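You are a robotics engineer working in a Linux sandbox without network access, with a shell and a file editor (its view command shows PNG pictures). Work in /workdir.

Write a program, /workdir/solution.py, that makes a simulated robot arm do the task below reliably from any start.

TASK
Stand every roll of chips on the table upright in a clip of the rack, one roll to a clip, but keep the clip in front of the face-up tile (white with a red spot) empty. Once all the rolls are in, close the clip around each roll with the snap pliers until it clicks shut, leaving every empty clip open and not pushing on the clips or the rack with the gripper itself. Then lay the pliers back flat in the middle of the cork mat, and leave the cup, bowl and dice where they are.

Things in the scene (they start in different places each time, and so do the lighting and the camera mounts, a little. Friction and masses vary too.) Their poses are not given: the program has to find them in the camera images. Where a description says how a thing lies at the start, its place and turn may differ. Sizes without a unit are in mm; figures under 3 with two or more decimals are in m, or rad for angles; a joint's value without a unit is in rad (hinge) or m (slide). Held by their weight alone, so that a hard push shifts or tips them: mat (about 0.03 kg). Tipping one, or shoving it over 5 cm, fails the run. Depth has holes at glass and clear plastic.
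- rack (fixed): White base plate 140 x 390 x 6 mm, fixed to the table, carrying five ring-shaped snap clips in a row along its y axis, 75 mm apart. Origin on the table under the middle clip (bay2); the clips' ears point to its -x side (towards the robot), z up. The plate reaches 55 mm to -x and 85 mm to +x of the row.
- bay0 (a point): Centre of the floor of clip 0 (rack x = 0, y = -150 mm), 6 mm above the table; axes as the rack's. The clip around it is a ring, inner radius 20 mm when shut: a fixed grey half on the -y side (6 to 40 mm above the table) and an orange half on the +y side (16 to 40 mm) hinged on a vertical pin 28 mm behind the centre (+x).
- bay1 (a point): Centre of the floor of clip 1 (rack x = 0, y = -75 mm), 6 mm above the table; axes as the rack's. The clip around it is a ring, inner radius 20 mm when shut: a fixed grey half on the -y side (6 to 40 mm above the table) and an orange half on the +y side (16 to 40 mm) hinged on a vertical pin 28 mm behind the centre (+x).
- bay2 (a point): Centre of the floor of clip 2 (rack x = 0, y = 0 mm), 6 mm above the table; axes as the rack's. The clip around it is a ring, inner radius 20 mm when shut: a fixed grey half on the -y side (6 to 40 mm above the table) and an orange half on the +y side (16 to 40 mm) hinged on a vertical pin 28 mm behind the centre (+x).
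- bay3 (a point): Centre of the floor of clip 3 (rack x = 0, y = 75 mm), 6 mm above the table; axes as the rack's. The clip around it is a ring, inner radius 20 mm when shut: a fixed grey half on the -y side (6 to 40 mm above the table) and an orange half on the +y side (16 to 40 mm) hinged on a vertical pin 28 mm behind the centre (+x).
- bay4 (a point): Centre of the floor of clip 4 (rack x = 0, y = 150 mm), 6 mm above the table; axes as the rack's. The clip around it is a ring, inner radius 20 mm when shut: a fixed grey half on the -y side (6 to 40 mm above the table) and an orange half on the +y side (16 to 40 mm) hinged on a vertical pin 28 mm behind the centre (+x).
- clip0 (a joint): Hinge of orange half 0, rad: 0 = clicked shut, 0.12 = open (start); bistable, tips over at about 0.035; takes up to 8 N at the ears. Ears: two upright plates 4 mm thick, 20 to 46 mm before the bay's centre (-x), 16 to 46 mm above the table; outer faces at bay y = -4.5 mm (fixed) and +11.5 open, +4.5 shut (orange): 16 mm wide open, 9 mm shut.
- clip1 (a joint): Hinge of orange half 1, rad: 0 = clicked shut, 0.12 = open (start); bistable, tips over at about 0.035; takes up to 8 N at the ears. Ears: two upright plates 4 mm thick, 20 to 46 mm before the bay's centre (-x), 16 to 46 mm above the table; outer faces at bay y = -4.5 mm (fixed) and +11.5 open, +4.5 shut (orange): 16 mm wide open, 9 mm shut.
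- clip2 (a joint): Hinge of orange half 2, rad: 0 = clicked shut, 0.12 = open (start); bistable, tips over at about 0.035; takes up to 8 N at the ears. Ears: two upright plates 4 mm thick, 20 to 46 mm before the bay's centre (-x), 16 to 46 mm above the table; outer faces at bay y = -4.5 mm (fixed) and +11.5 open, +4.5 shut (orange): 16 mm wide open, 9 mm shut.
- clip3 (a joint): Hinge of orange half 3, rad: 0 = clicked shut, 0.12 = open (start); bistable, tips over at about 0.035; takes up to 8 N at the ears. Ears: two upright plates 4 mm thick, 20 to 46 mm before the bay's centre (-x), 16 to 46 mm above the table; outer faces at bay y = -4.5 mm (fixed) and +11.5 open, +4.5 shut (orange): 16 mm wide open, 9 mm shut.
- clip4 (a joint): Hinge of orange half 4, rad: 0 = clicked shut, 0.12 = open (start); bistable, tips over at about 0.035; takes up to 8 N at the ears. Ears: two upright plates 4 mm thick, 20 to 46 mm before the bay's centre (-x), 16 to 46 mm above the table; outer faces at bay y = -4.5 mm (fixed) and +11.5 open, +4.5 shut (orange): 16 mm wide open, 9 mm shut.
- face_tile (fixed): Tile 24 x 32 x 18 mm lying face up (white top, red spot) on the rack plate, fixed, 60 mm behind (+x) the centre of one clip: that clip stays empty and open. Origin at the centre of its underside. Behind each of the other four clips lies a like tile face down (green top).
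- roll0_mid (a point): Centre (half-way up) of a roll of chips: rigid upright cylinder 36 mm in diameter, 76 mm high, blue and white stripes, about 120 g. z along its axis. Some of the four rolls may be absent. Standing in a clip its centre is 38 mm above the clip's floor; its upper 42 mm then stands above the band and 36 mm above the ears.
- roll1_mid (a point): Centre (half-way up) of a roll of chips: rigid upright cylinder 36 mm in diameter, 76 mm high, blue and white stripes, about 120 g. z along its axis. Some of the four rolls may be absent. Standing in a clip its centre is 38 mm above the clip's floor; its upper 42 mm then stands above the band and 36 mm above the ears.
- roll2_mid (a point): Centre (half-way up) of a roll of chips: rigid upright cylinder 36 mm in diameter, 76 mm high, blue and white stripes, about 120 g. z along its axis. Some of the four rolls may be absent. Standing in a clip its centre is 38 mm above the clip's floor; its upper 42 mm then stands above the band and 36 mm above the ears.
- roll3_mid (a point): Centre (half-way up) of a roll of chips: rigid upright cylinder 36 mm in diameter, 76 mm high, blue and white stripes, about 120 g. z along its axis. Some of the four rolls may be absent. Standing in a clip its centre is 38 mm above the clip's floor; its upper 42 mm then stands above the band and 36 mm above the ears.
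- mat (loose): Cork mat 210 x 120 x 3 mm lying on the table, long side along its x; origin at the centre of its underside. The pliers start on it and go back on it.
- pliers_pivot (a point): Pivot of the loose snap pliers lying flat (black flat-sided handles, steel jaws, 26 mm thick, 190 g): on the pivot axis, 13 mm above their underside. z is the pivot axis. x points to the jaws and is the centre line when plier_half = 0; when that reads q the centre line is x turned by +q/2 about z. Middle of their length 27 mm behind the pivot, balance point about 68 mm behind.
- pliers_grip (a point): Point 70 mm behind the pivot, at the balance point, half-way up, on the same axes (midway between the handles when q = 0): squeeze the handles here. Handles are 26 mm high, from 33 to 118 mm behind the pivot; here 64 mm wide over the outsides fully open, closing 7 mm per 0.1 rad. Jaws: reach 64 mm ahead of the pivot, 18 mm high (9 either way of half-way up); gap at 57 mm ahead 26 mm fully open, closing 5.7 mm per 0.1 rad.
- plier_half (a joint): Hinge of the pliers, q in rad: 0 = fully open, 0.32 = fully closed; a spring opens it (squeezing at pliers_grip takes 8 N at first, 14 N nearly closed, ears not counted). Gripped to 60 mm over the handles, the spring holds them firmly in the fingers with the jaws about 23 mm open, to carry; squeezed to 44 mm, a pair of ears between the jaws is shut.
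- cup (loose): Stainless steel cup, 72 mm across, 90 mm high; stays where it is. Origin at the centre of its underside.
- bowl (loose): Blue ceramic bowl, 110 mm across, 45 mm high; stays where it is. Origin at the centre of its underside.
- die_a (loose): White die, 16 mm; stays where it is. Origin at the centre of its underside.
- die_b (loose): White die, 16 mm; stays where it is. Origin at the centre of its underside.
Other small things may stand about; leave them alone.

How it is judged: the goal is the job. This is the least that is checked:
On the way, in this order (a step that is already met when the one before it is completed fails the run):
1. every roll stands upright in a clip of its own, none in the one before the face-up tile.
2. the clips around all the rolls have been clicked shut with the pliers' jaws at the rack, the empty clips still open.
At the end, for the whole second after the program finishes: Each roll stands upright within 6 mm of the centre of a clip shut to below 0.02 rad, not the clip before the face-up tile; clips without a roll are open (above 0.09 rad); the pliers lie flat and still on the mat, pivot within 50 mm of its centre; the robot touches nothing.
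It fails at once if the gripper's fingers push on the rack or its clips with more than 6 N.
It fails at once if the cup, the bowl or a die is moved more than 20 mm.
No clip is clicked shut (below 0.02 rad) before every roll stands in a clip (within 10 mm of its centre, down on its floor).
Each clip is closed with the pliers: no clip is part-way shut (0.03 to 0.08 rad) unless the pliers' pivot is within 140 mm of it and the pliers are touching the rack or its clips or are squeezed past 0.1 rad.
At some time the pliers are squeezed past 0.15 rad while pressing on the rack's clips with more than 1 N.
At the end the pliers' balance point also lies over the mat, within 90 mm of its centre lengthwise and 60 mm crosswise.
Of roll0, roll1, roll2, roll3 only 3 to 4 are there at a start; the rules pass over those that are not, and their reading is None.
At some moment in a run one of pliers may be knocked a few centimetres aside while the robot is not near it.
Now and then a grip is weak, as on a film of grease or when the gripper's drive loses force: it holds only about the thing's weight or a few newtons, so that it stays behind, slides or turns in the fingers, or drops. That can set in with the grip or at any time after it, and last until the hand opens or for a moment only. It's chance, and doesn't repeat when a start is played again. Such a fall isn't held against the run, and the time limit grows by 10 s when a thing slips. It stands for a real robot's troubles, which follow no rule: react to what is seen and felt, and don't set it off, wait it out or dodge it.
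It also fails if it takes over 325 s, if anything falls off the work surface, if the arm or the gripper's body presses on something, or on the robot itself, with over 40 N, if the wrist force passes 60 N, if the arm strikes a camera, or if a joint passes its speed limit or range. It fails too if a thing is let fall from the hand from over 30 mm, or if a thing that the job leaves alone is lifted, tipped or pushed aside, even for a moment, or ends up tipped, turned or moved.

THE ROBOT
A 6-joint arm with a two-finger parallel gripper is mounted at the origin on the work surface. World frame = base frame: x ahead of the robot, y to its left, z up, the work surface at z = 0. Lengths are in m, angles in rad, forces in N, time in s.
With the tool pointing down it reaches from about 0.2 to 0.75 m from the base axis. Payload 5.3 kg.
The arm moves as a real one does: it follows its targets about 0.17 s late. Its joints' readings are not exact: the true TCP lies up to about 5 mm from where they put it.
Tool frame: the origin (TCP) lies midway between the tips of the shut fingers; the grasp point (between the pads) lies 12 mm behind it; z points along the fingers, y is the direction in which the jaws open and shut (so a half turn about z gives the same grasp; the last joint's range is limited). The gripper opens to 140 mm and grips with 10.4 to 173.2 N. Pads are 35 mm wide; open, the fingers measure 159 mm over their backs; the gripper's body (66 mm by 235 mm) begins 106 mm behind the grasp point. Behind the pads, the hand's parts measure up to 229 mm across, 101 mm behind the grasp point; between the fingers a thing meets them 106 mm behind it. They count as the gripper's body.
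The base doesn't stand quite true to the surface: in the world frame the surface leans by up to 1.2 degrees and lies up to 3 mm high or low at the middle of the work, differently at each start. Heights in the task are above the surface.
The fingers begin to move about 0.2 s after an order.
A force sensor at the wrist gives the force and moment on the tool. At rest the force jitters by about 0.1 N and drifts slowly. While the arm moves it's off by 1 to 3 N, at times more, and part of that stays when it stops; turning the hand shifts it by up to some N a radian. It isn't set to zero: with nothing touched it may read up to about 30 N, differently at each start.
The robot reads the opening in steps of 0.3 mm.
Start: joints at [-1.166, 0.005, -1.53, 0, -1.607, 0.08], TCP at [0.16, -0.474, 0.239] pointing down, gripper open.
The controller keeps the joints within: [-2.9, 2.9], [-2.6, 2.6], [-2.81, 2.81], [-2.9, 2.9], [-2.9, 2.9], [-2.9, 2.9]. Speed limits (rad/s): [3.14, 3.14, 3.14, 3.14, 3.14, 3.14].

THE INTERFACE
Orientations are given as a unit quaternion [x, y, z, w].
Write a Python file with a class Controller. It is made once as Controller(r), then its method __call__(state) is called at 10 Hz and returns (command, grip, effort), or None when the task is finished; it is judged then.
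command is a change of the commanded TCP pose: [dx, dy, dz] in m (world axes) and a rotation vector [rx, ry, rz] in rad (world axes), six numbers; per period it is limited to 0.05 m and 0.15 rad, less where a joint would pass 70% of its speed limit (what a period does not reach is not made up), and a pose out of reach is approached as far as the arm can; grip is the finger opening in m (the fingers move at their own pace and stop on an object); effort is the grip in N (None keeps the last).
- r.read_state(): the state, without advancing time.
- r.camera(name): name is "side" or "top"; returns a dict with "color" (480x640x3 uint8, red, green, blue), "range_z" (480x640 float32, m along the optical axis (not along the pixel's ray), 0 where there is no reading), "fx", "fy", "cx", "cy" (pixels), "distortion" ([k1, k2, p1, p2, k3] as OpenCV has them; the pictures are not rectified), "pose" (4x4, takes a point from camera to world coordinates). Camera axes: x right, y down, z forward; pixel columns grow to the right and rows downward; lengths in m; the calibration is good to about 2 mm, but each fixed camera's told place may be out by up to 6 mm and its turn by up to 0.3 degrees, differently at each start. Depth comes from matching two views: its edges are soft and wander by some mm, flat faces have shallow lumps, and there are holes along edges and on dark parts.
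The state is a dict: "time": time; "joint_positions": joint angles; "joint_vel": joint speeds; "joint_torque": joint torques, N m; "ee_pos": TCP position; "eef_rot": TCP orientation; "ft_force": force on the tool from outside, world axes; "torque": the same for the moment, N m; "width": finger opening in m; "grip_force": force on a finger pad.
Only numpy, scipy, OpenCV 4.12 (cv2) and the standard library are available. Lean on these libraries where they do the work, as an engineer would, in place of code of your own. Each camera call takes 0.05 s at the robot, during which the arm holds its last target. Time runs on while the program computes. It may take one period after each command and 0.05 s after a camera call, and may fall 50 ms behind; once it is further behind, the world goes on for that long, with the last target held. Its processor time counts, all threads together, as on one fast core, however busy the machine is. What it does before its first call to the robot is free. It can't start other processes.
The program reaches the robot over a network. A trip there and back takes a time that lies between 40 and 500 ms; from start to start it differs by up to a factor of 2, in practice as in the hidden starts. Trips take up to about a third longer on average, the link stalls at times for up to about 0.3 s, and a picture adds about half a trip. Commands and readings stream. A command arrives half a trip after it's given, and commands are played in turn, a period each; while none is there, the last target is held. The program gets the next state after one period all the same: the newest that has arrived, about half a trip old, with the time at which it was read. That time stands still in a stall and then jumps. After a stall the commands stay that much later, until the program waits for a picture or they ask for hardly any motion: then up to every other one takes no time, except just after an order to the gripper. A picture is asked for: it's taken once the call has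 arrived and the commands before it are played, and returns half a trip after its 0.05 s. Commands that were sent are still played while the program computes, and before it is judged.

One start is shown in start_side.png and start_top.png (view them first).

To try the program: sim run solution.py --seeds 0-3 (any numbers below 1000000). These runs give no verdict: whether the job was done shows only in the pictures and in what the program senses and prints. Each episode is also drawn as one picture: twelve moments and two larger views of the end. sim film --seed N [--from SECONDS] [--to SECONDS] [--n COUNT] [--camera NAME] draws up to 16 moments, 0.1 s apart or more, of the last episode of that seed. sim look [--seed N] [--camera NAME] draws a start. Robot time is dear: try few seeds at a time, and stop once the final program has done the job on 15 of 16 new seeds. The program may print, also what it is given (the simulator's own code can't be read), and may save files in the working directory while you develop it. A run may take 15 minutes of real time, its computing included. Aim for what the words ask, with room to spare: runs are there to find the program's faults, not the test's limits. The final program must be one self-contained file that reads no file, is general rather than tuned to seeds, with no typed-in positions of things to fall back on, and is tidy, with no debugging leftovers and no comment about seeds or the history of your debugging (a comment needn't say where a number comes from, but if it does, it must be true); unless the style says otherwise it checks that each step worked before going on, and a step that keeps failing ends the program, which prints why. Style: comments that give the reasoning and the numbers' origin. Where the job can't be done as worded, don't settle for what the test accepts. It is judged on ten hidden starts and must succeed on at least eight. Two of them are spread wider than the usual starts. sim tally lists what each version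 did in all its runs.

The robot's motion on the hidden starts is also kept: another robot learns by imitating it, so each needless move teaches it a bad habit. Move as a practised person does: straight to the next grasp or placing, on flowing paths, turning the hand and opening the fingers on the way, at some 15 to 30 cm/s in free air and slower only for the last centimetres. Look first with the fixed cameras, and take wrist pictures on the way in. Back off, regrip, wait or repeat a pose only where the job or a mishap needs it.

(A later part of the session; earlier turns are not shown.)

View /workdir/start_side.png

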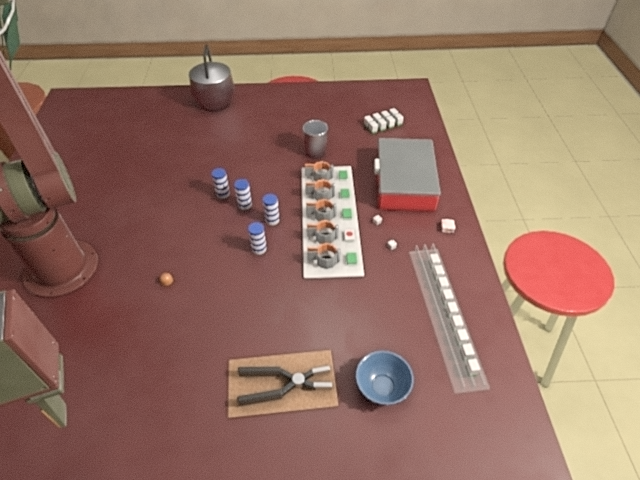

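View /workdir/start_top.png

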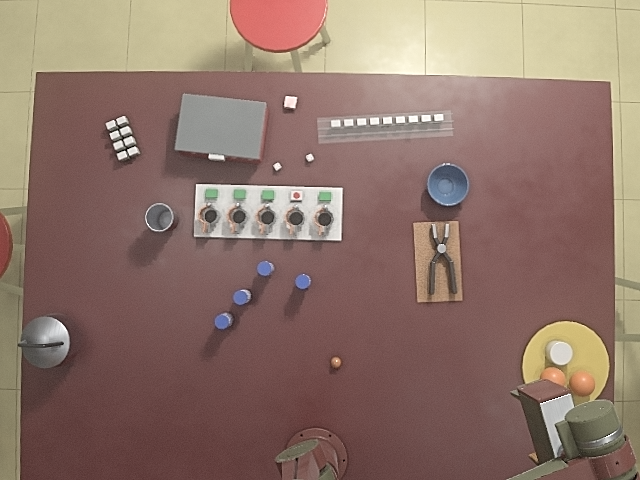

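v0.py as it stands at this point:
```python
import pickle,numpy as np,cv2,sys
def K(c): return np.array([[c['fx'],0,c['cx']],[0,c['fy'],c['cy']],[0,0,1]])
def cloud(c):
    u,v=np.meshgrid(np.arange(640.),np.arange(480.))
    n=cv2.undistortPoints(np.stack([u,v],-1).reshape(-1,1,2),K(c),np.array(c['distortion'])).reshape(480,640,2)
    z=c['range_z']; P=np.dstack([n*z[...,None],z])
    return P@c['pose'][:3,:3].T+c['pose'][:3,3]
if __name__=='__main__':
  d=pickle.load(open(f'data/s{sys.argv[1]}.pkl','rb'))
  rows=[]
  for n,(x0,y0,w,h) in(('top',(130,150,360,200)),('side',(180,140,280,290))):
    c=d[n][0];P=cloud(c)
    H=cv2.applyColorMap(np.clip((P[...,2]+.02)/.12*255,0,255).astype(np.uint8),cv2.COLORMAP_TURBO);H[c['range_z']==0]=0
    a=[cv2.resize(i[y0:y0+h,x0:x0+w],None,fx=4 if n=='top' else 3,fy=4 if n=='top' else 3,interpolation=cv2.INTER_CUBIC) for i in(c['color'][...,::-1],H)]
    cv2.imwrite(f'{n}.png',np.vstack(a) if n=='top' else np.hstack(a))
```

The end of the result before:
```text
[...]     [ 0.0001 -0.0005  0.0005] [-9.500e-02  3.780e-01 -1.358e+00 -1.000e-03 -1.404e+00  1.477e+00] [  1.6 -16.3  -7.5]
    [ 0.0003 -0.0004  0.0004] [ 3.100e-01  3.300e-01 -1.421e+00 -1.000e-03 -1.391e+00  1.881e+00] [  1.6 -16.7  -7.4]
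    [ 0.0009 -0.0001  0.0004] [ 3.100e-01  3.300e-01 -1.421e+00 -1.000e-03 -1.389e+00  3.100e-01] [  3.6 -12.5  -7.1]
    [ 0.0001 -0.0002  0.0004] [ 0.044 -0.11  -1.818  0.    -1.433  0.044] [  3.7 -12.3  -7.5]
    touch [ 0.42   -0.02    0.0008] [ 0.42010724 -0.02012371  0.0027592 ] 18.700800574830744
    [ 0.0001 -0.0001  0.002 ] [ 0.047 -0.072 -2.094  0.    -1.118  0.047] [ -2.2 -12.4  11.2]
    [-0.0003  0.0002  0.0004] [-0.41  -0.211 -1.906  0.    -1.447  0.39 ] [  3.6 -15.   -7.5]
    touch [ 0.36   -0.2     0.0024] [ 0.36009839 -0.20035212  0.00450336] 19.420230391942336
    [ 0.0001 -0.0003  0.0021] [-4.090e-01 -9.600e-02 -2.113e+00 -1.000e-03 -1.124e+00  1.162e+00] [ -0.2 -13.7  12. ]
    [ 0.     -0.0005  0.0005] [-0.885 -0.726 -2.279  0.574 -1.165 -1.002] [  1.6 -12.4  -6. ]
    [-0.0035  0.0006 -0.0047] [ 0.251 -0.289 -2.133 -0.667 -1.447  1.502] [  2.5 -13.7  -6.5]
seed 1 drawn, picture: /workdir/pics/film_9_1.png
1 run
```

```bash
cd /workdir; python3 -c "
import pickle,cv2,numpy as np
log,pics=pickle.load(open('data/exp1.pkl','rb'))
rows=[]
for i in (1,2,3,4):
  rows.append(np.hstack([pics[i][n]['color'][...,::-1] for n in('top','side')]))
cv2.imwrite('m.png',np.vstack(rows))
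"
```

View /workdir/m.png

View /workdir/pics/film_9_1.png

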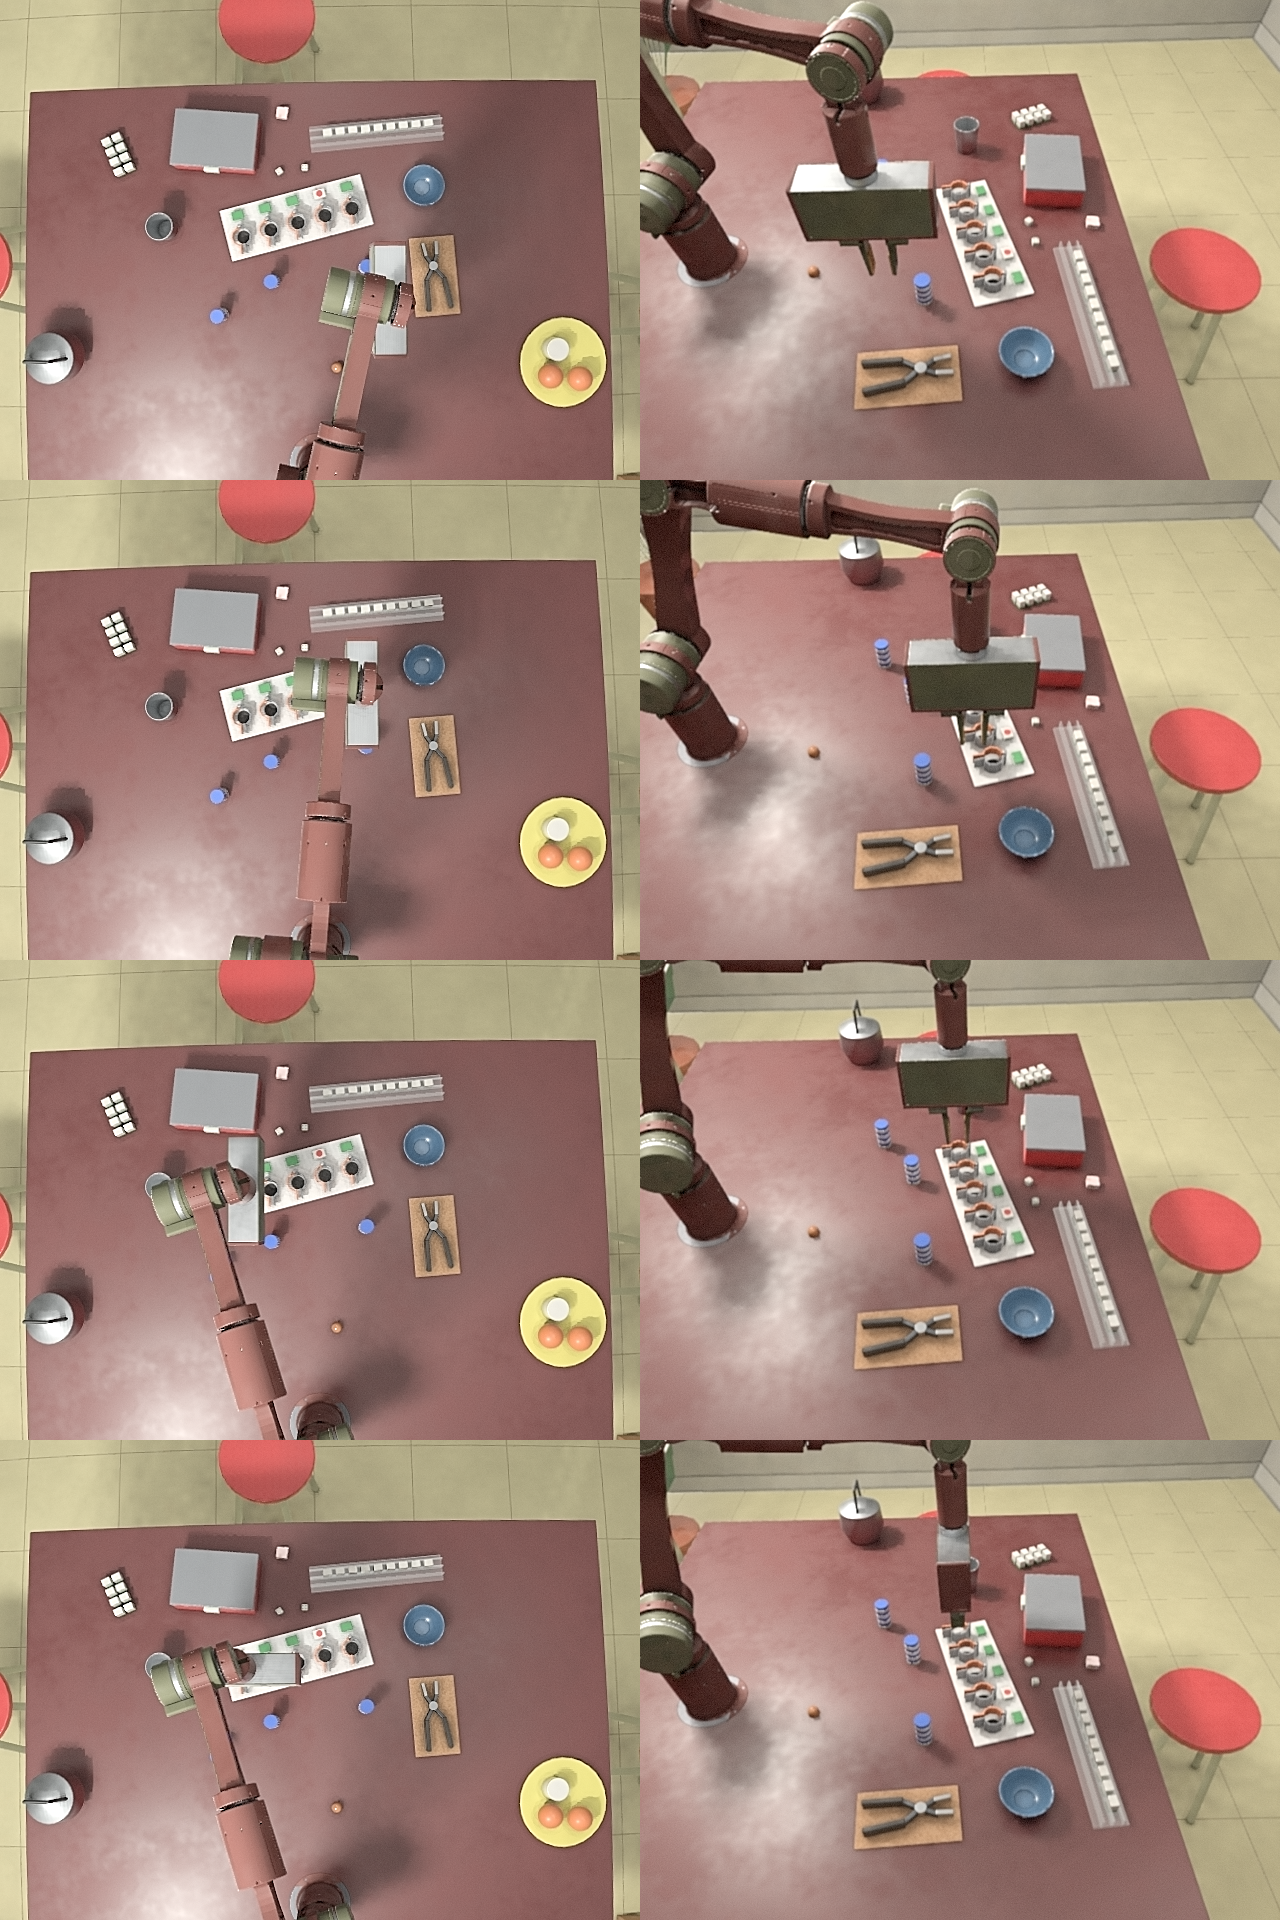

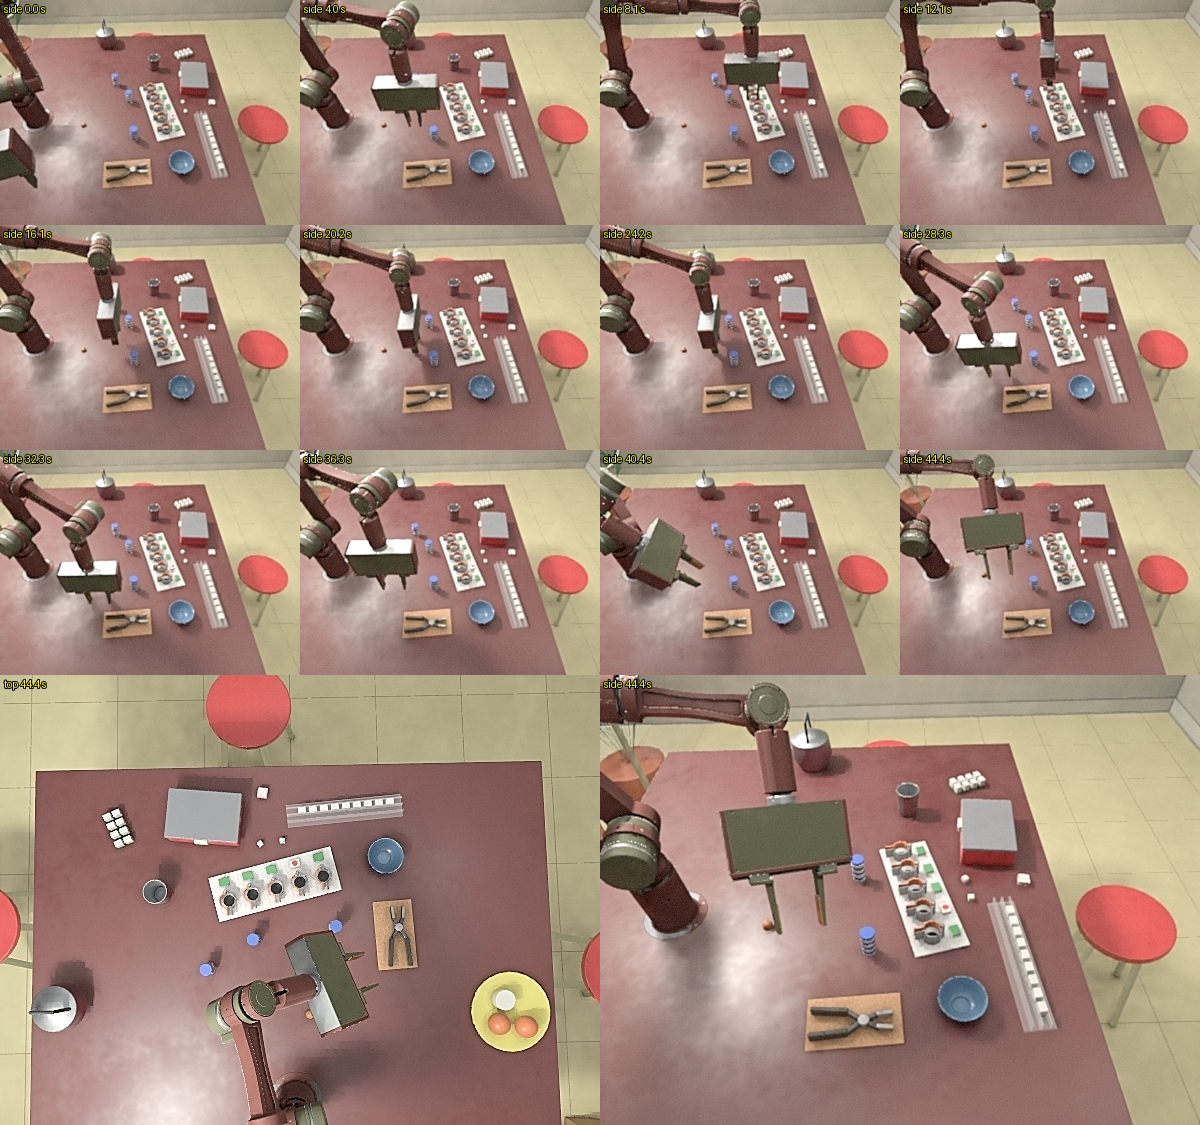

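```bash
cd /workdir; cat > a1.py <<'E'
import pickle,cv2,numpy as np
from scipy.spatial.transform import Rotation as R
from scipy.optimize import least_squares
from v0 import *
np.set_printoptions(precision=4,suppress=True,linewidth=170)
log,pics=pickle.load(open('data/exp1.pkl','rb'))
Q=np.array([l[0]['joint_positions'] for l in log]);P=np.array([l[0]['ee_pos'] for l in log]);E=R.from_quat([l[0]['eef_rot'] for l in log])
# POE fit
def fk(x,q):
    ax=[(0,0,1),(0,1,0),(0,-1,0),(1,0,0),(0,-1,0),(1,0,0)]
    ax=np.array(ax,float)*np.array(SG)[:,None]
    offs=[(0,0,0),(x[0],0,x[1]),(0,0,x[2]),(x[3],x[5],x[4]),(0,0,0),(0,x[7],x[8])]
    Rr=R.identity(len(q));p=np.zeros((len(q),3))
    for i in range(6):
        p=p+Rr.apply(offs[i]);Rr=Rr*R.from_rotvec(np.outer(q[:,i]+(np.pi/2*OF if i==2 else 0),ax[i]))
    return p+Rr.apply([x[6],0,0]),Rr
import itertools
for OF in(1,-1,0):
 for SG in itertools.product([1],[1],[1,-1],[1,-1],[1,-1],[1]):
  r=least_squares(lambda x:(fk(x,Q[::5])[0]-P[::5]).ravel(),np.ones(9)*.2)
  if r.cost<1e-3: print(OF,SG,r.x,r.cost, (fk(r.x,Q[::60])[1].inv()*E[::60]).as_matrix()[:2])
for i,l in enumerate(log):
    s=l[0]
    if i<45 or 0.0<s['ee_pos'][2]<.0055: print(i,round(s['time'],2),l[1],s['ee_pos'],s['ft_force'].round(2),s['torque'].round(3),round(s['width'],4))
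# tool-frame clouds
im=np.zeros((900,1500,3),np.uint8)
for d in pics[1:]:
  for n,col in(('top',(0,255,0)),('side',(0,0,255))):
    W=cloud(d[n])[d[n]['range_z']>0];T=R.from_quat(d['st']['eef_rot']).inv().apply(W-d['st']['ee_pos'])
    T=T[(abs(T[:,0])<.08)&(abs(T[:,1])<.15)&(T[:,2]>-.4)&(T[:,2]<-.02)]
    im[((T[:,2]+.42)*2000).astype(int),(T[:,1]*2000+350).astype(int)]=col
    im[((T[:,2]+.42)*2000).astype(int),(T[:,0]*2000+1000).astype(int)]=col
for z in range(0,400,50): cv2.putText(im,str(z),(0,840-z*2),0,.5,(255,255,255));cv2.line(im,(30,840-z*2),(1500,840-z*2),(80,80,80))
cv2.imwrite('m.png',im)
E
python3 a1.py
```

View /workdir/m.png

```text
1 (1, 1, 1, 1, 1, 1) [ 0.      0.2521  0.3975  0.4966  0.      0.0148  0.4289 -0.0548 -0.    ] 2.2215601505008653e-20 [[[-0.  0.  1.]
  [ 0. -1.  0.]
  [ 1.  0.  0.]]

 [[-0.  0.  1.]
  [-0. -1.  0.]
  [ 1. -0.  0.]]]
-1 (1, 1, 1, -1, 1, 1) [-0.      0.2521  0.3975 -0.4966  0.      0.0148 -0.4289 -0.0548 -0.    ] 5.4393406410735036e-18 [[[ 0.     -0.     -1.    ]
  [-0.1597 -0.9872  0.    ]
  [-0.9872  0.1597 -0.    ]]

 [[ 0.     -0.     -1.    ]
  [ 0.1708  0.9853 -0.    ]
  [ 0.9853 -0.1708 -0.    ]]]
0 0.0 [ 0.1595 -0.4736  0.238 ] [ 0.1595 -0.4736  0.238 ] [  2.64 -16.15  -7.41] [ 0.046 -0.008  0.041] 0.1402
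1 0.0 [ 0.1595 -0.4736  0.238 ] [ 0.1595 -0.4736  0.238 ] [  2.64 -16.15  -7.41] [ 0.046 -0.008  0.041] 0.1402
2 0.12 [ 0.1595 -0.4736  0.238 ] [ 0.1595 -0.4736  0.238 ] [  2.81 -16.15  -7.47] [ 0.044 -0.011  0.041] 0.1402
3 0.22 [ 0.1595 -0.4736  0.238 ] [ 0.1595 -0.4736  0.238 ] [  2.66 -16.09  -7.3 ] [ 0.044 -0.02   0.043] 0.1402
4 0.32 [ 0.1608 -0.4722  0.2376] [ 0.1595 -0.4736  0.238 ] [  2.62 -16.14  -7.38] [ 0.041 -0.012  0.041] 0.1402
5 1.15 [ 0.1644 -0.4681  0.2365] [ 0.1596 -0.4736  0.238 ] [  2.64 -16.07  -7.42] [ 0.043 -0.01   0.037] 0.1399
6 1.22 [ 0.1702 -0.4617  0.2348] [ 0.1595 -0.4736  0.238 ] [  2.59 -16.21  -7.39] [ 0.043 -0.006  0.046] 0.1399
7 1.36 [ 0.178  -0.453   0.2324] [ 0.1595 -0.4736  0.238 ] [  2.6  -16.14  -7.59] [ 0.046 -0.012  0.038] 0.1399
8 1.44 [ 0.1876 -0.4423  0.2295] [ 0.16   -0.4734  0.238 ] [  2.39 -16.14  -8.78] [0.026 0.057 0.03 ] 0.1397
9 1.55 [ 0.1988 -0.4299  0.2261] [ 0.1627 -0.4715  0.239 ] [  2.41 -16.79  -6.7 ] [-0.053  0.028  0.046] 0.1169
10 1.66 [ 0.2114 -0.4159  0.2223] [ 0.1671 -0.4654  0.2373] [  1.85 -15.89  -7.77] [0.009 0.057 0.041] 0.0853
11 1.74 [ 0.2251 -0.4005  0.2182] [ 0.1726 -0.4595  0.2353] [  1.54 -16.53  -7.71] [-0.016  0.041  0.041] 0.0604
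12 1.84 [ 0.2398 -0.3841  0.2137] [ 0.1809 -0.4502  0.2326] [  2.2  -16.27  -6.24] [0.    0.03  0.047] 0.0395
13 1.96 [ 0.2554 -0.3668  0.209 ] [ 0.1927 -0.4372  0.2291] [  2.26 -16.51  -7.49] [0.006 0.026 0.052] 0.0363
14 2.06 [ 0.2715 -0.3488  0.2041] [ 0.2044 -0.4244  0.2257] [  1.5  -16.36  -7.33] [0.011 0.015 0.053] 0.036
15 2.14 [ 0.288  -0.3304  0.1991] [ 0.2151 -0.4125  0.2225] [  2.25 -15.12  -7.62] [0.018 0.014 0.049] 0.036
16 2.26 [ 0.3048 -0.3118  0.194 ] [ 0.2315 -0.3944  0.2176] [  3.25 -15.67  -7.32] [0.028 0.007 0.065] 0.036
17 2.36 [ 0.3215 -0.2932  0.1889] [ 0.2465 -0.3778  0.2131] [  2.19 -16.3   -6.87] [ 0.025 -0.002  0.064] 0.036
18 2.45 [ 0.338  -0.2748  0.1839] [ 0.2609 -0.3619  0.2088] [  2.1  -17.22  -7.09] [ 0.034 -0.004  0.073] 0.036
19 2.52 [ 0.3541 -0.2568  0.179 ] [ 0.2717 -0.3499  0.2055] [  1.98 -16.1   -6.22] [ 0.034 -0.012  0.066] 0.036
20 2.6 [ 0.3697 -0.2395  0.1743] [ 0.2853 -0.3347  0.2014] [  1.79 -15.82  -7.05] [ 0.037 -0.017  0.066] 0.036
21 2.76 [ 0.3844 -0.2231  0.1699] [ 0.3116 -0.3054  0.1935] [  1.59 -16.68  -5.94] [ 0.054 -0.023  0.086] 0.036
22 2.85 [ 0.3982 -0.2077  0.1657] [ 0.3268 -0.2885  0.1889] [  2.72 -16.5   -7.79] [ 0.053 -0.034  0.084] 0.036
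23 2.96 [ 0.4107 -0.1937  0.1619] [ 0.3446 -0.2689  0.1849] [  1.01 -16.77  -7.7 ] [ 0.056 -0.038  0.082] 0.036
24 3.06 [ 0.4219 -0.1813  0.1585] [ 0.3607 -0.2514  0.1821] [  1.82 -16.96  -7.75] [ 0.074 -0.027  0.085] 0.036
25 3.16 [ 0.4315 -0.1706  0.1556] [ 0.376  -0.2345  0.1782] [  2.92 -16.85  -7.05] [ 0.069 -0.044  0.092] 0.036
26 3.25 [ 0.4393 -0.1619  0.1532] [ 0.3885 -0.2195  0.1737] [  2.77 -15.52  -8.06] [ 0.075 -0.055  0.094] 0.036
27 3.36 [ 0.4451 -0.1554  0.1515] [ 0.4012 -0.2027  0.1675] [  1.15 -16.25  -7.62] [ 0.078 -0.066  0.098] 0.036
28 3.43 [ 0.4487 -0.1514  0.1504] [ 0.4088 -0.192   0.1633] [  2.17 -16.18  -7.53] [ 0.103 -0.02   0.097] 0.036
29 3.56 [ 0.45 -0.15  0.15] [ 0.4212 -0.1774  0.1589] [  1.91 -16.21  -8.11] [ 0.098 -0.083  0.105] 0.036
30 3.66 [ 0.45 -0.15  0.15] [ 0.4292 -0.1684  0.1565] [  1.84 -16.31  -8.15] [ 0.075 -0.063  0.108] 0.036
31 3.76 [ 0.45 -0.15  0.15] [ 0.4366 -0.1608  0.1545] [  2.46 -15.92  -8.  ] [ 0.101 -0.067  0.106] 0.036
32 3.86 [ 0.45 -0.15  0.15] [ 0.443  -0.1553  0.1528] [  2.15 -15.87  -7.78] [ 0.103 -0.102  0.112] 0.036
33 3.94 [ 0.45 -0.15  0.15] [ 0.4465 -0.1523  0.1517] [  1.96 -16.23  -8.29] [ 0.087 -0.086  0.113] 0.036
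34 4.04 [ 0.4542 -0.1488  0.1491] [ 0.4486 -0.1505  0.1509] [  1.82 -15.98  -7.54] [ 0.074 -0.064  0.111] 0.036
35 4.86 [ 0.4657 -0.1456  0.1465] [ 0.45   -0.1505  0.1504] [  1.65 -16.43  -7.37] [ 0.036 -0.029  0.111] 0.036
36 4.95 [ 0.4829 -0.1409  0.1427] [ 0.45   -0.1504  0.1504] [  1.74 -16.54  -7.37] [ 0.045 -0.035  0.114] 0.036
37 5.06 [ 0.5041 -0.135   0.138 ] [ 0.4504 -0.1503  0.1504] [  1.08 -16.58  -7.17] [0.022 0.009 0.107] 0.036
38 5.14 [ 0.5278 -0.1284  0.1327] [ 0.4524 -0.1497  0.15  ] [  0.9  -16.95  -6.93] [0.012 0.082 0.108] 0.036
39 5.26 [ 0.5522 -0.1216  0.1273] [ 0.4604 -0.1477  0.1485] [  0.16 -16.26  -7.94] [0.01  0.127 0.108] 0.036
40 5.33 [ 0.5759 -0.115   0.122 ] [ 0.4684 -0.1455  0.1468] [ -0.17 -17.09  -6.71] [0.009 0.096 0.111] 0.036
41 5.45 [ 0.5971 -0.1091  0.1173] [ 0.4895 -0.1398  0.1423] [  1.17 -16.79  -7.61] [0.019 0.06  0.11 ] 0.036
42 5.54 [ 0.6143 -0.1044  0.1135] [ 0.5088 -0.1346  0.1382] [  2.08 -16.75  -6.6 ] [0.033 0.02  0.109] 0.036
43 5.64 [ 0.6258 -0.1012  0.1109] [ 0.5318 -0.1282  0.1332] [  2.44 -16.29  -7.76] [ 0.043 -0.012  0.106] 0.036
44 5.76 [ 0.63 -0.1   0.11] [ 0.5588 -0.1207  0.1271] [  1.93 -15.91  -7.97] [ 0.063 -0.097  0.114] 0.036
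172 21.32 [ 0.42   -0.02    0.0028] [ 0.42   -0.0202  0.0053] [  3.87 -12.6   -7.42] [-0.019  0.108 -0.187] 0.08
173 21.43 [ 0.42   -0.02    0.0024] [ 0.42   -0.0201  0.0048] [  3.94 -12.6   -7.24] [-0.021  0.11  -0.183] 0.08
174 21.52 [ 0.42  -0.02   0.002] [ 0.4201 -0.0202  0.0045] [  3.78 -12.52  -7.29] [-0.013  0.105 -0.182] 0.08
175 21.63 [ 0.42   -0.02    0.0016] [ 0.4201 -0.0202  0.004 ] [  4.04 -12.64  -7.15] [-0.011  0.106 -0.181] 0.08
176 21.69 [ 0.42   -0.02    0.0012] [ 0.4201 -0.0202  0.0038] [  3.8  -12.31  -7.09] [-0.017  0.111 -0.178] 0.08
177 21.81 [ 0.42   -0.02    0.0008] [ 0.4201 -0.0201  0.0033] [  3.9  -12.65  -7.07] [-0.019  0.107 -0.181] 0.08
178 21.93 [ 0.42   -0.02    0.0008] [ 0.4201 -0.0202  0.0029] [  2.96 -12.44  -3.43] [ 0.156  0.381 -0.138] 0.08
179 22.02 [ 0.42   -0.02    0.0008] [ 0.4201 -0.0201  0.0029] [  1.58 -12.47   0.39] [ 0.322  0.796 -0.081] 0.08
180 22.13 [ 0.42   -0.02    0.0008] [ 0.4201 -0.0202  0.0028] [  0.13 -12.39   5.54] [ 0.545  1.283 -0.008] 0.08
181 22.22 [ 0.42   -0.02    0.0008] [ 0.4201 -0.0202  0.0028] [ -1.19 -12.48   9.18] [0.706 1.63  0.036] 0.08
182 22.29 [ 0.42   -0.02    0.0008] [ 0.4201 -0.0201  0.0028] [ -1.65 -12.61  10.7 ] [0.768 1.813 0.071] 0.08
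183 22.42 [ 0.42   -0.02    0.0008] [ 0.4201 -0.0202  0.0028] [ -2.21 -12.48  11.13] [0.792 1.928 0.089] 0.08
184 22.53 [ 0.42   -0.02    0.0008] [ 0.4201 -0.0202  0.0028] [ -2.25 -12.47  11.19] [0.792 1.959 0.088] 0.08
185 22.62 [ 0.42   -0.02    0.0008] [ 0.4201 -0.0201  0.0028] [ -2.18 -12.47  11.23] [0.79  1.96  0.088] 0.08
186 22.73 [ 0.42   -0.02    0.0008] [ 0.4201 -0.0201  0.0028] [ -2.09 -12.55  11.13] [0.793 1.958 0.089] 0.08
187 22.83 [ 0.42   -0.02    0.0008] [ 0.4201 -0.0202  0.0028] [ -2.24 -12.63  11.17] [0.792 1.965 0.091] 0.08
188 22.9 [ 0.42   -0.02    0.0008] [ 0.4201 -0.0202  0.0028] [ -2.2  -12.53  11.22] [0.797 1.965 0.091] 0.08
189 23.03 [ 0.42   -0.02    0.0008] [ 0.4201 -0.0201  0.0028] [ -2.26 -12.65  11.05] [0.785 1.959 0.098] 0.08
190 23.12 [ 0.42   -0.02    0.0072] [ 0.4201 -0.0202  0.0027] [ -2.29 -12.59  11.28] [0.783 1.965 0.08 ] 0.08
191 23.86 [ 0.42   -0.02    0.0241] [ 0.4201 -0.0202  0.0028] [ -2.42 -12.5   11.22] [0.788 1.961 0.095] 0.08
192 23.94 [ 0.42  -0.02   0.048] [ 0.4201 -0.0201  0.0028] [ -1.98 -12.55  11.14] [0.794 1.96  0.093] 0.08
193 24.09 [ 0.42   -0.02    0.0754] [ 0.4201 -0.0202  0.0028] [ -2.12 -12.47  11.23] [0.791 1.957 0.095] 0.08
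194 24.18 [ 0.42   -0.02    0.1028] [ 0.4196 -0.0201  0.0032] [  5.42 -12.37  -9.26] [ 0.004 -0.101 -0.181] 0.08
277 33.16 [ 0.36   -0.2     0.0028] [ 0.36   -0.2003  0.0052] [  1.54 -16.53  -7.17] [ 0.035 -0.033  0.105] 0.08
278 33.24 [ 0.36   -0.2     0.0024] [ 0.36   -0.2003  0.0049] [  1.54 -16.69  -6.98] [ 0.042 -0.031  0.107] 0.08
279 33.34 [ 0.36   -0.2     0.0024] [ 0.3601 -0.2003  0.0046] [  1.25 -16.11  -3.11] [0.2   0.254 0.087] 0.08
280 33.44 [ 0.36   -0.2     0.0024] [ 0.36   -0.2003  0.0046] [  1.7  -15.76   0.79] [0.309 0.351 0.077] 0.08
281 33.55 [ 0.36   -0.2     0.0024] [ 0.3601 -0.2003  0.0045] [ -0.32 -14.07   7.18] [0.772 1.192 0.007] 0.08
282 33.63 [ 0.36   -0.2     0.0024] [ 0.3601 -0.2003  0.0045] [ -0.19 -14.17  10.39] [ 0.872  1.278 -0.007] 0.08
283 33.76 [ 0.36   -0.2     0.0024] [ 0.3601 -0.2003  0.0045] [ -0.2  -13.72  11.97] [ 0.932  1.351 -0.02 ] 0.08
284 33.83 [ 0.36   -0.2     0.0024] [ 0.3601 -0.2003  0.0045] [ -0.13 -13.75  12.03] [ 0.93   1.347 -0.017] 0.08
285 33.96 [ 0.36   -0.2     0.0024] [ 0.3601 -0.2003  0.0045] [ -0.09 -13.75  12.12] [ 0.929  1.351 -0.02 ] 0.08
286 34.06 [ 0.36   -0.2     0.0024] [ 0.3601 -0.2003  0.0045] [ -0.12 -13.71  12.24] [ 0.927  1.349 -0.023] 0.08
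287 34.15 [ 0.36   -0.2     0.0024] [ 0.3601 -0.2004  0.0045] [ -0.15 -13.73  11.99] [ 0.922  1.35  -0.023] 0.08
288 34.25 [ 0.36   -0.2     0.0024] [ 0.36   -0.2003  0.0045] [ -0.21 -13.79  12.12] [ 0.926  1.349 -0.026] 0.08
289 34.36 [ 0.36   -0.2     0.0024] [ 0.36   -0.2003  0.0045] [ -0.27 -13.77  12.13] [ 0.931  1.345 -0.025] 0.08
290 34.44 [ 0.36   -0.2     0.0024] [ 0.36   -0.2003  0.0045] [ -0.2  -13.79  12.25] [ 0.925  1.351 -0.019] 0.08
291 34.55 [ 0.36  -0.2    0.007] [ 0.36   -0.2003  0.0045] [ -0.23 -13.74  12.13] [ 0.931  1.354 -0.021] 0.08
292 35.35 [ 0.36   -0.2     0.0196] [ 0.3601 -0.2003  0.0045] [ -0.04 -13.8   12.03] [ 0.93   1.348 -0.022] 0.08
293 35.43 [ 0.36   -0.2     0.0385] [ 0.3601 -0.2003  0.0045] [ -0.26 -13.77  12.21] [ 0.933  1.355 -0.025] 0.08
294 35.54 [ 0.36   -0.2     0.0618] [ 0.3601 -0.2003  0.0045] [ -0.21 -13.86  12.08] [ 0.931  1.346 -0.019] 0.08
295 35.64 [ 0.36   -0.2     0.0878] [ 0.3601 -0.2003  0.0045] [ -0.18 -13.79  12.18] [ 0.932  1.353 -0.02 ] 0.08
```

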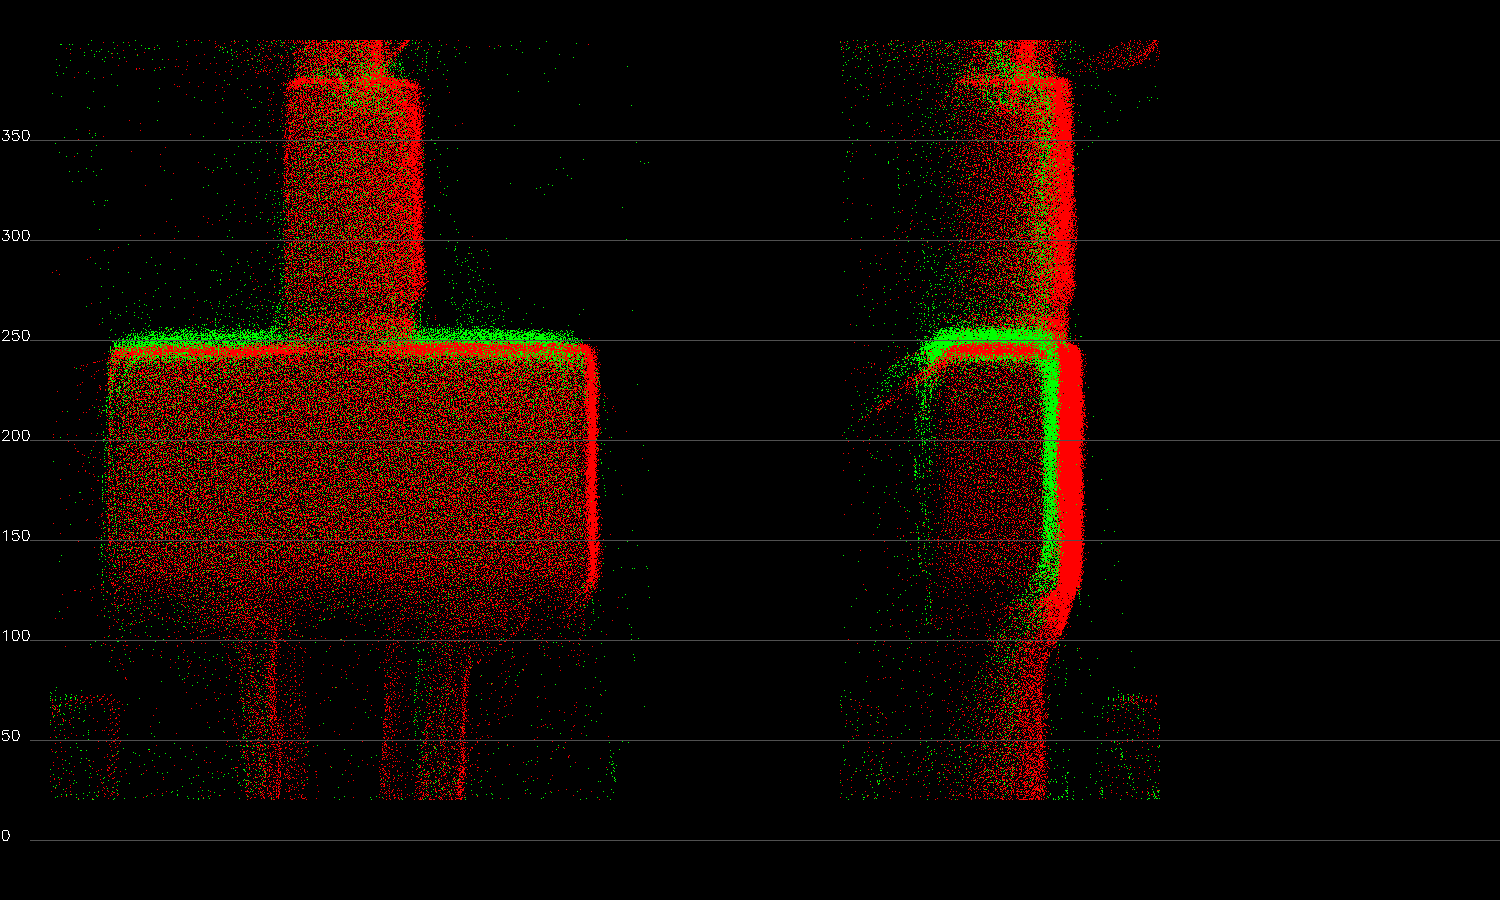

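```bash
cd /workdir; cat > a2.py <<'E'
import pickle,cv2,numpy as np
from scipy.spatial.transform import Rotation as R
from v0 import *
np.set_printoptions(precision=4,suppress=True,linewidth=170)
log,pics=pickle.load(open('data/exp1.pkl','rb'))
def proj(c,P):
    T=np.linalg.inv(c['pose']);return cv2.projectPoints(np.array(P,float).reshape(-1,3),cv2.Rodrigues(T[:3,:3])[0],T[:3,3],K(c),np.array(c['distortion']))[0].reshape(-1,2)
rows=[]
for n in('top','side'):
  r=[]
  for i in(1,2,5,7):
    d=pics[i];p=d['st']['ee_pos']+[0,0,.16 if n=='side' else .24];u,v=proj(d[n],p)[0].astype(int)
    r.append(cv2.resize(d[n]['color'][v-80:v+80,u-80:u+80,::-1],None,fx=3,fy=3,interpolation=cv2.INTER_CUBIC))
  rows.append(np.hstack(r))
cv2.imwrite('m.png',np.vstack(rows))
def plane(c):
    W=cloud(c)[c['range_z']>0][::5];W=W[(W[:,0]>.15)&(W[:,0]<.95)&(abs(W[:,1])<.6)&(abs(W[:,2])<.04)]
    A=np.c_[W[:,0]-.5,W[:,1],np.ones(len(W))];k=np.ones(len(W),bool)
    for t in(.015,.008,.006,.006): x=np.linalg.lstsq(A[k],W[k,2])[0];e=W[:,2]-A@x;k=abs(e)<t
    return x*1000,(e[k].std()*1000).round(1)
for s in range(1,9):
    d=pickle.load(open(f'data/s{s}.pkl','rb'));print(s,*[plane(c) for n in('top','side') for c in d[n]])
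d=pickle.load(open(f'data/s1.pkl','rb'))
for n in('top','side'):
  e=[cv2.GaussianBlur(np.clip(np.where((a['range_z']>0)&(b['range_z']>0),a['range_z']-b['range_z'],0),-.02,.02),(0,0),4)[250:400,200:500].std()*1000 for a,b in((d[n][0],d[n][1]),(d[n][0],pics[0][n]))];print(n,e)
E
python3 a2.py
```

View /workdir/m.png

```text
1 (array([-18.0203,   3.5422,  -0.1647]), np.float64(3.1)) (array([-17.5246,   3.4792,  -0.31  ]), np.float64(3.0)) (array([-19.3843,  -1.198 ,  -1.4253]), np.float64(2.2)) (array([-18.7776,  -1.1594,  -1.4954]), np.float64(2.3))
2 (array([ 7.1025, 14.6441,  0.8692]), np.float64(3.1)) (array([ 7.8801, 14.3295,  0.8771]), np.float64(3.1)) (array([ 8.3547, 17.1887, -1.0518]), np.float64(2.2)) (array([ 8.0449, 16.9726, -0.9937]), np.float64(2.2))
3 (array([19.511 ,  2.1048, -2.2635]), np.float64(3.0)) (array([19.5157,  2.0106, -2.2833]), np.float64(3.1)) (array([20.5422,  1.2186, -7.7115]), np.float64(2.2)) (array([20.9907,  1.6596, -7.6393]), np.float64(2.2))
4 (array([-12.8262,  -4.3753,  -1.5322]), np.float64(3.1)) (array([-13.5299,  -4.5722,  -1.4286]), np.float64(3.0)) (array([-14.3969,   0.3491,   3.2916]), np.float64(2.2)) (array([-14.5173,   0.1426,   3.3256]), np.float64(2.2))
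5 (array([-0.9261, 17.8317, -4.0456]), np.float64(3.1)) (array([-0.4495, 17.9843, -3.9669]), np.float64(3.0)) (array([ 0.6821, 21.1275,  3.7824]), np.float64(2.2)) (array([ 0.1469, 21.2422,  3.8564]), np.float64(2.2))
6 (array([-13.5233,  -1.0599,   6.9286]), np.float64(3.0)) (array([-13.6677,  -0.9241,   6.881 ]), np.float64(3.0)) (array([-10.5826,   3.9367,   6.7685]), np.float64(2.2)) (array([-10.5198,   3.8865,   6.7112]), np.float64(2.2))
7 (array([12.7729, 15.3398, -3.8228]), np.float64(3.0)) (array([13.3324, 15.2468, -3.9065]), np.float64(3.1)) (array([ 9.3124, 17.1971,  2.0499]), np.float64(2.2)) (array([ 8.9656, 17.2423,  2.0692]), np.float64(2.2))
8 (array([-6.9291, -1.4612, -0.3742]), np.float64(3.1)) (array([-7.1716, -1.5513, -0.4086]), np.float64(3.0)) (array([-9.1663, -3.2233, -1.5202]), np.float64(2.3)) (array([-9.3956, -2.8068, -1.3727]), np.float64(2.3))
top [np.float32(1.417671), np.float32(1.4855769)]
side [np.float32(0.92902124), np.float32(0.8896795)]
```

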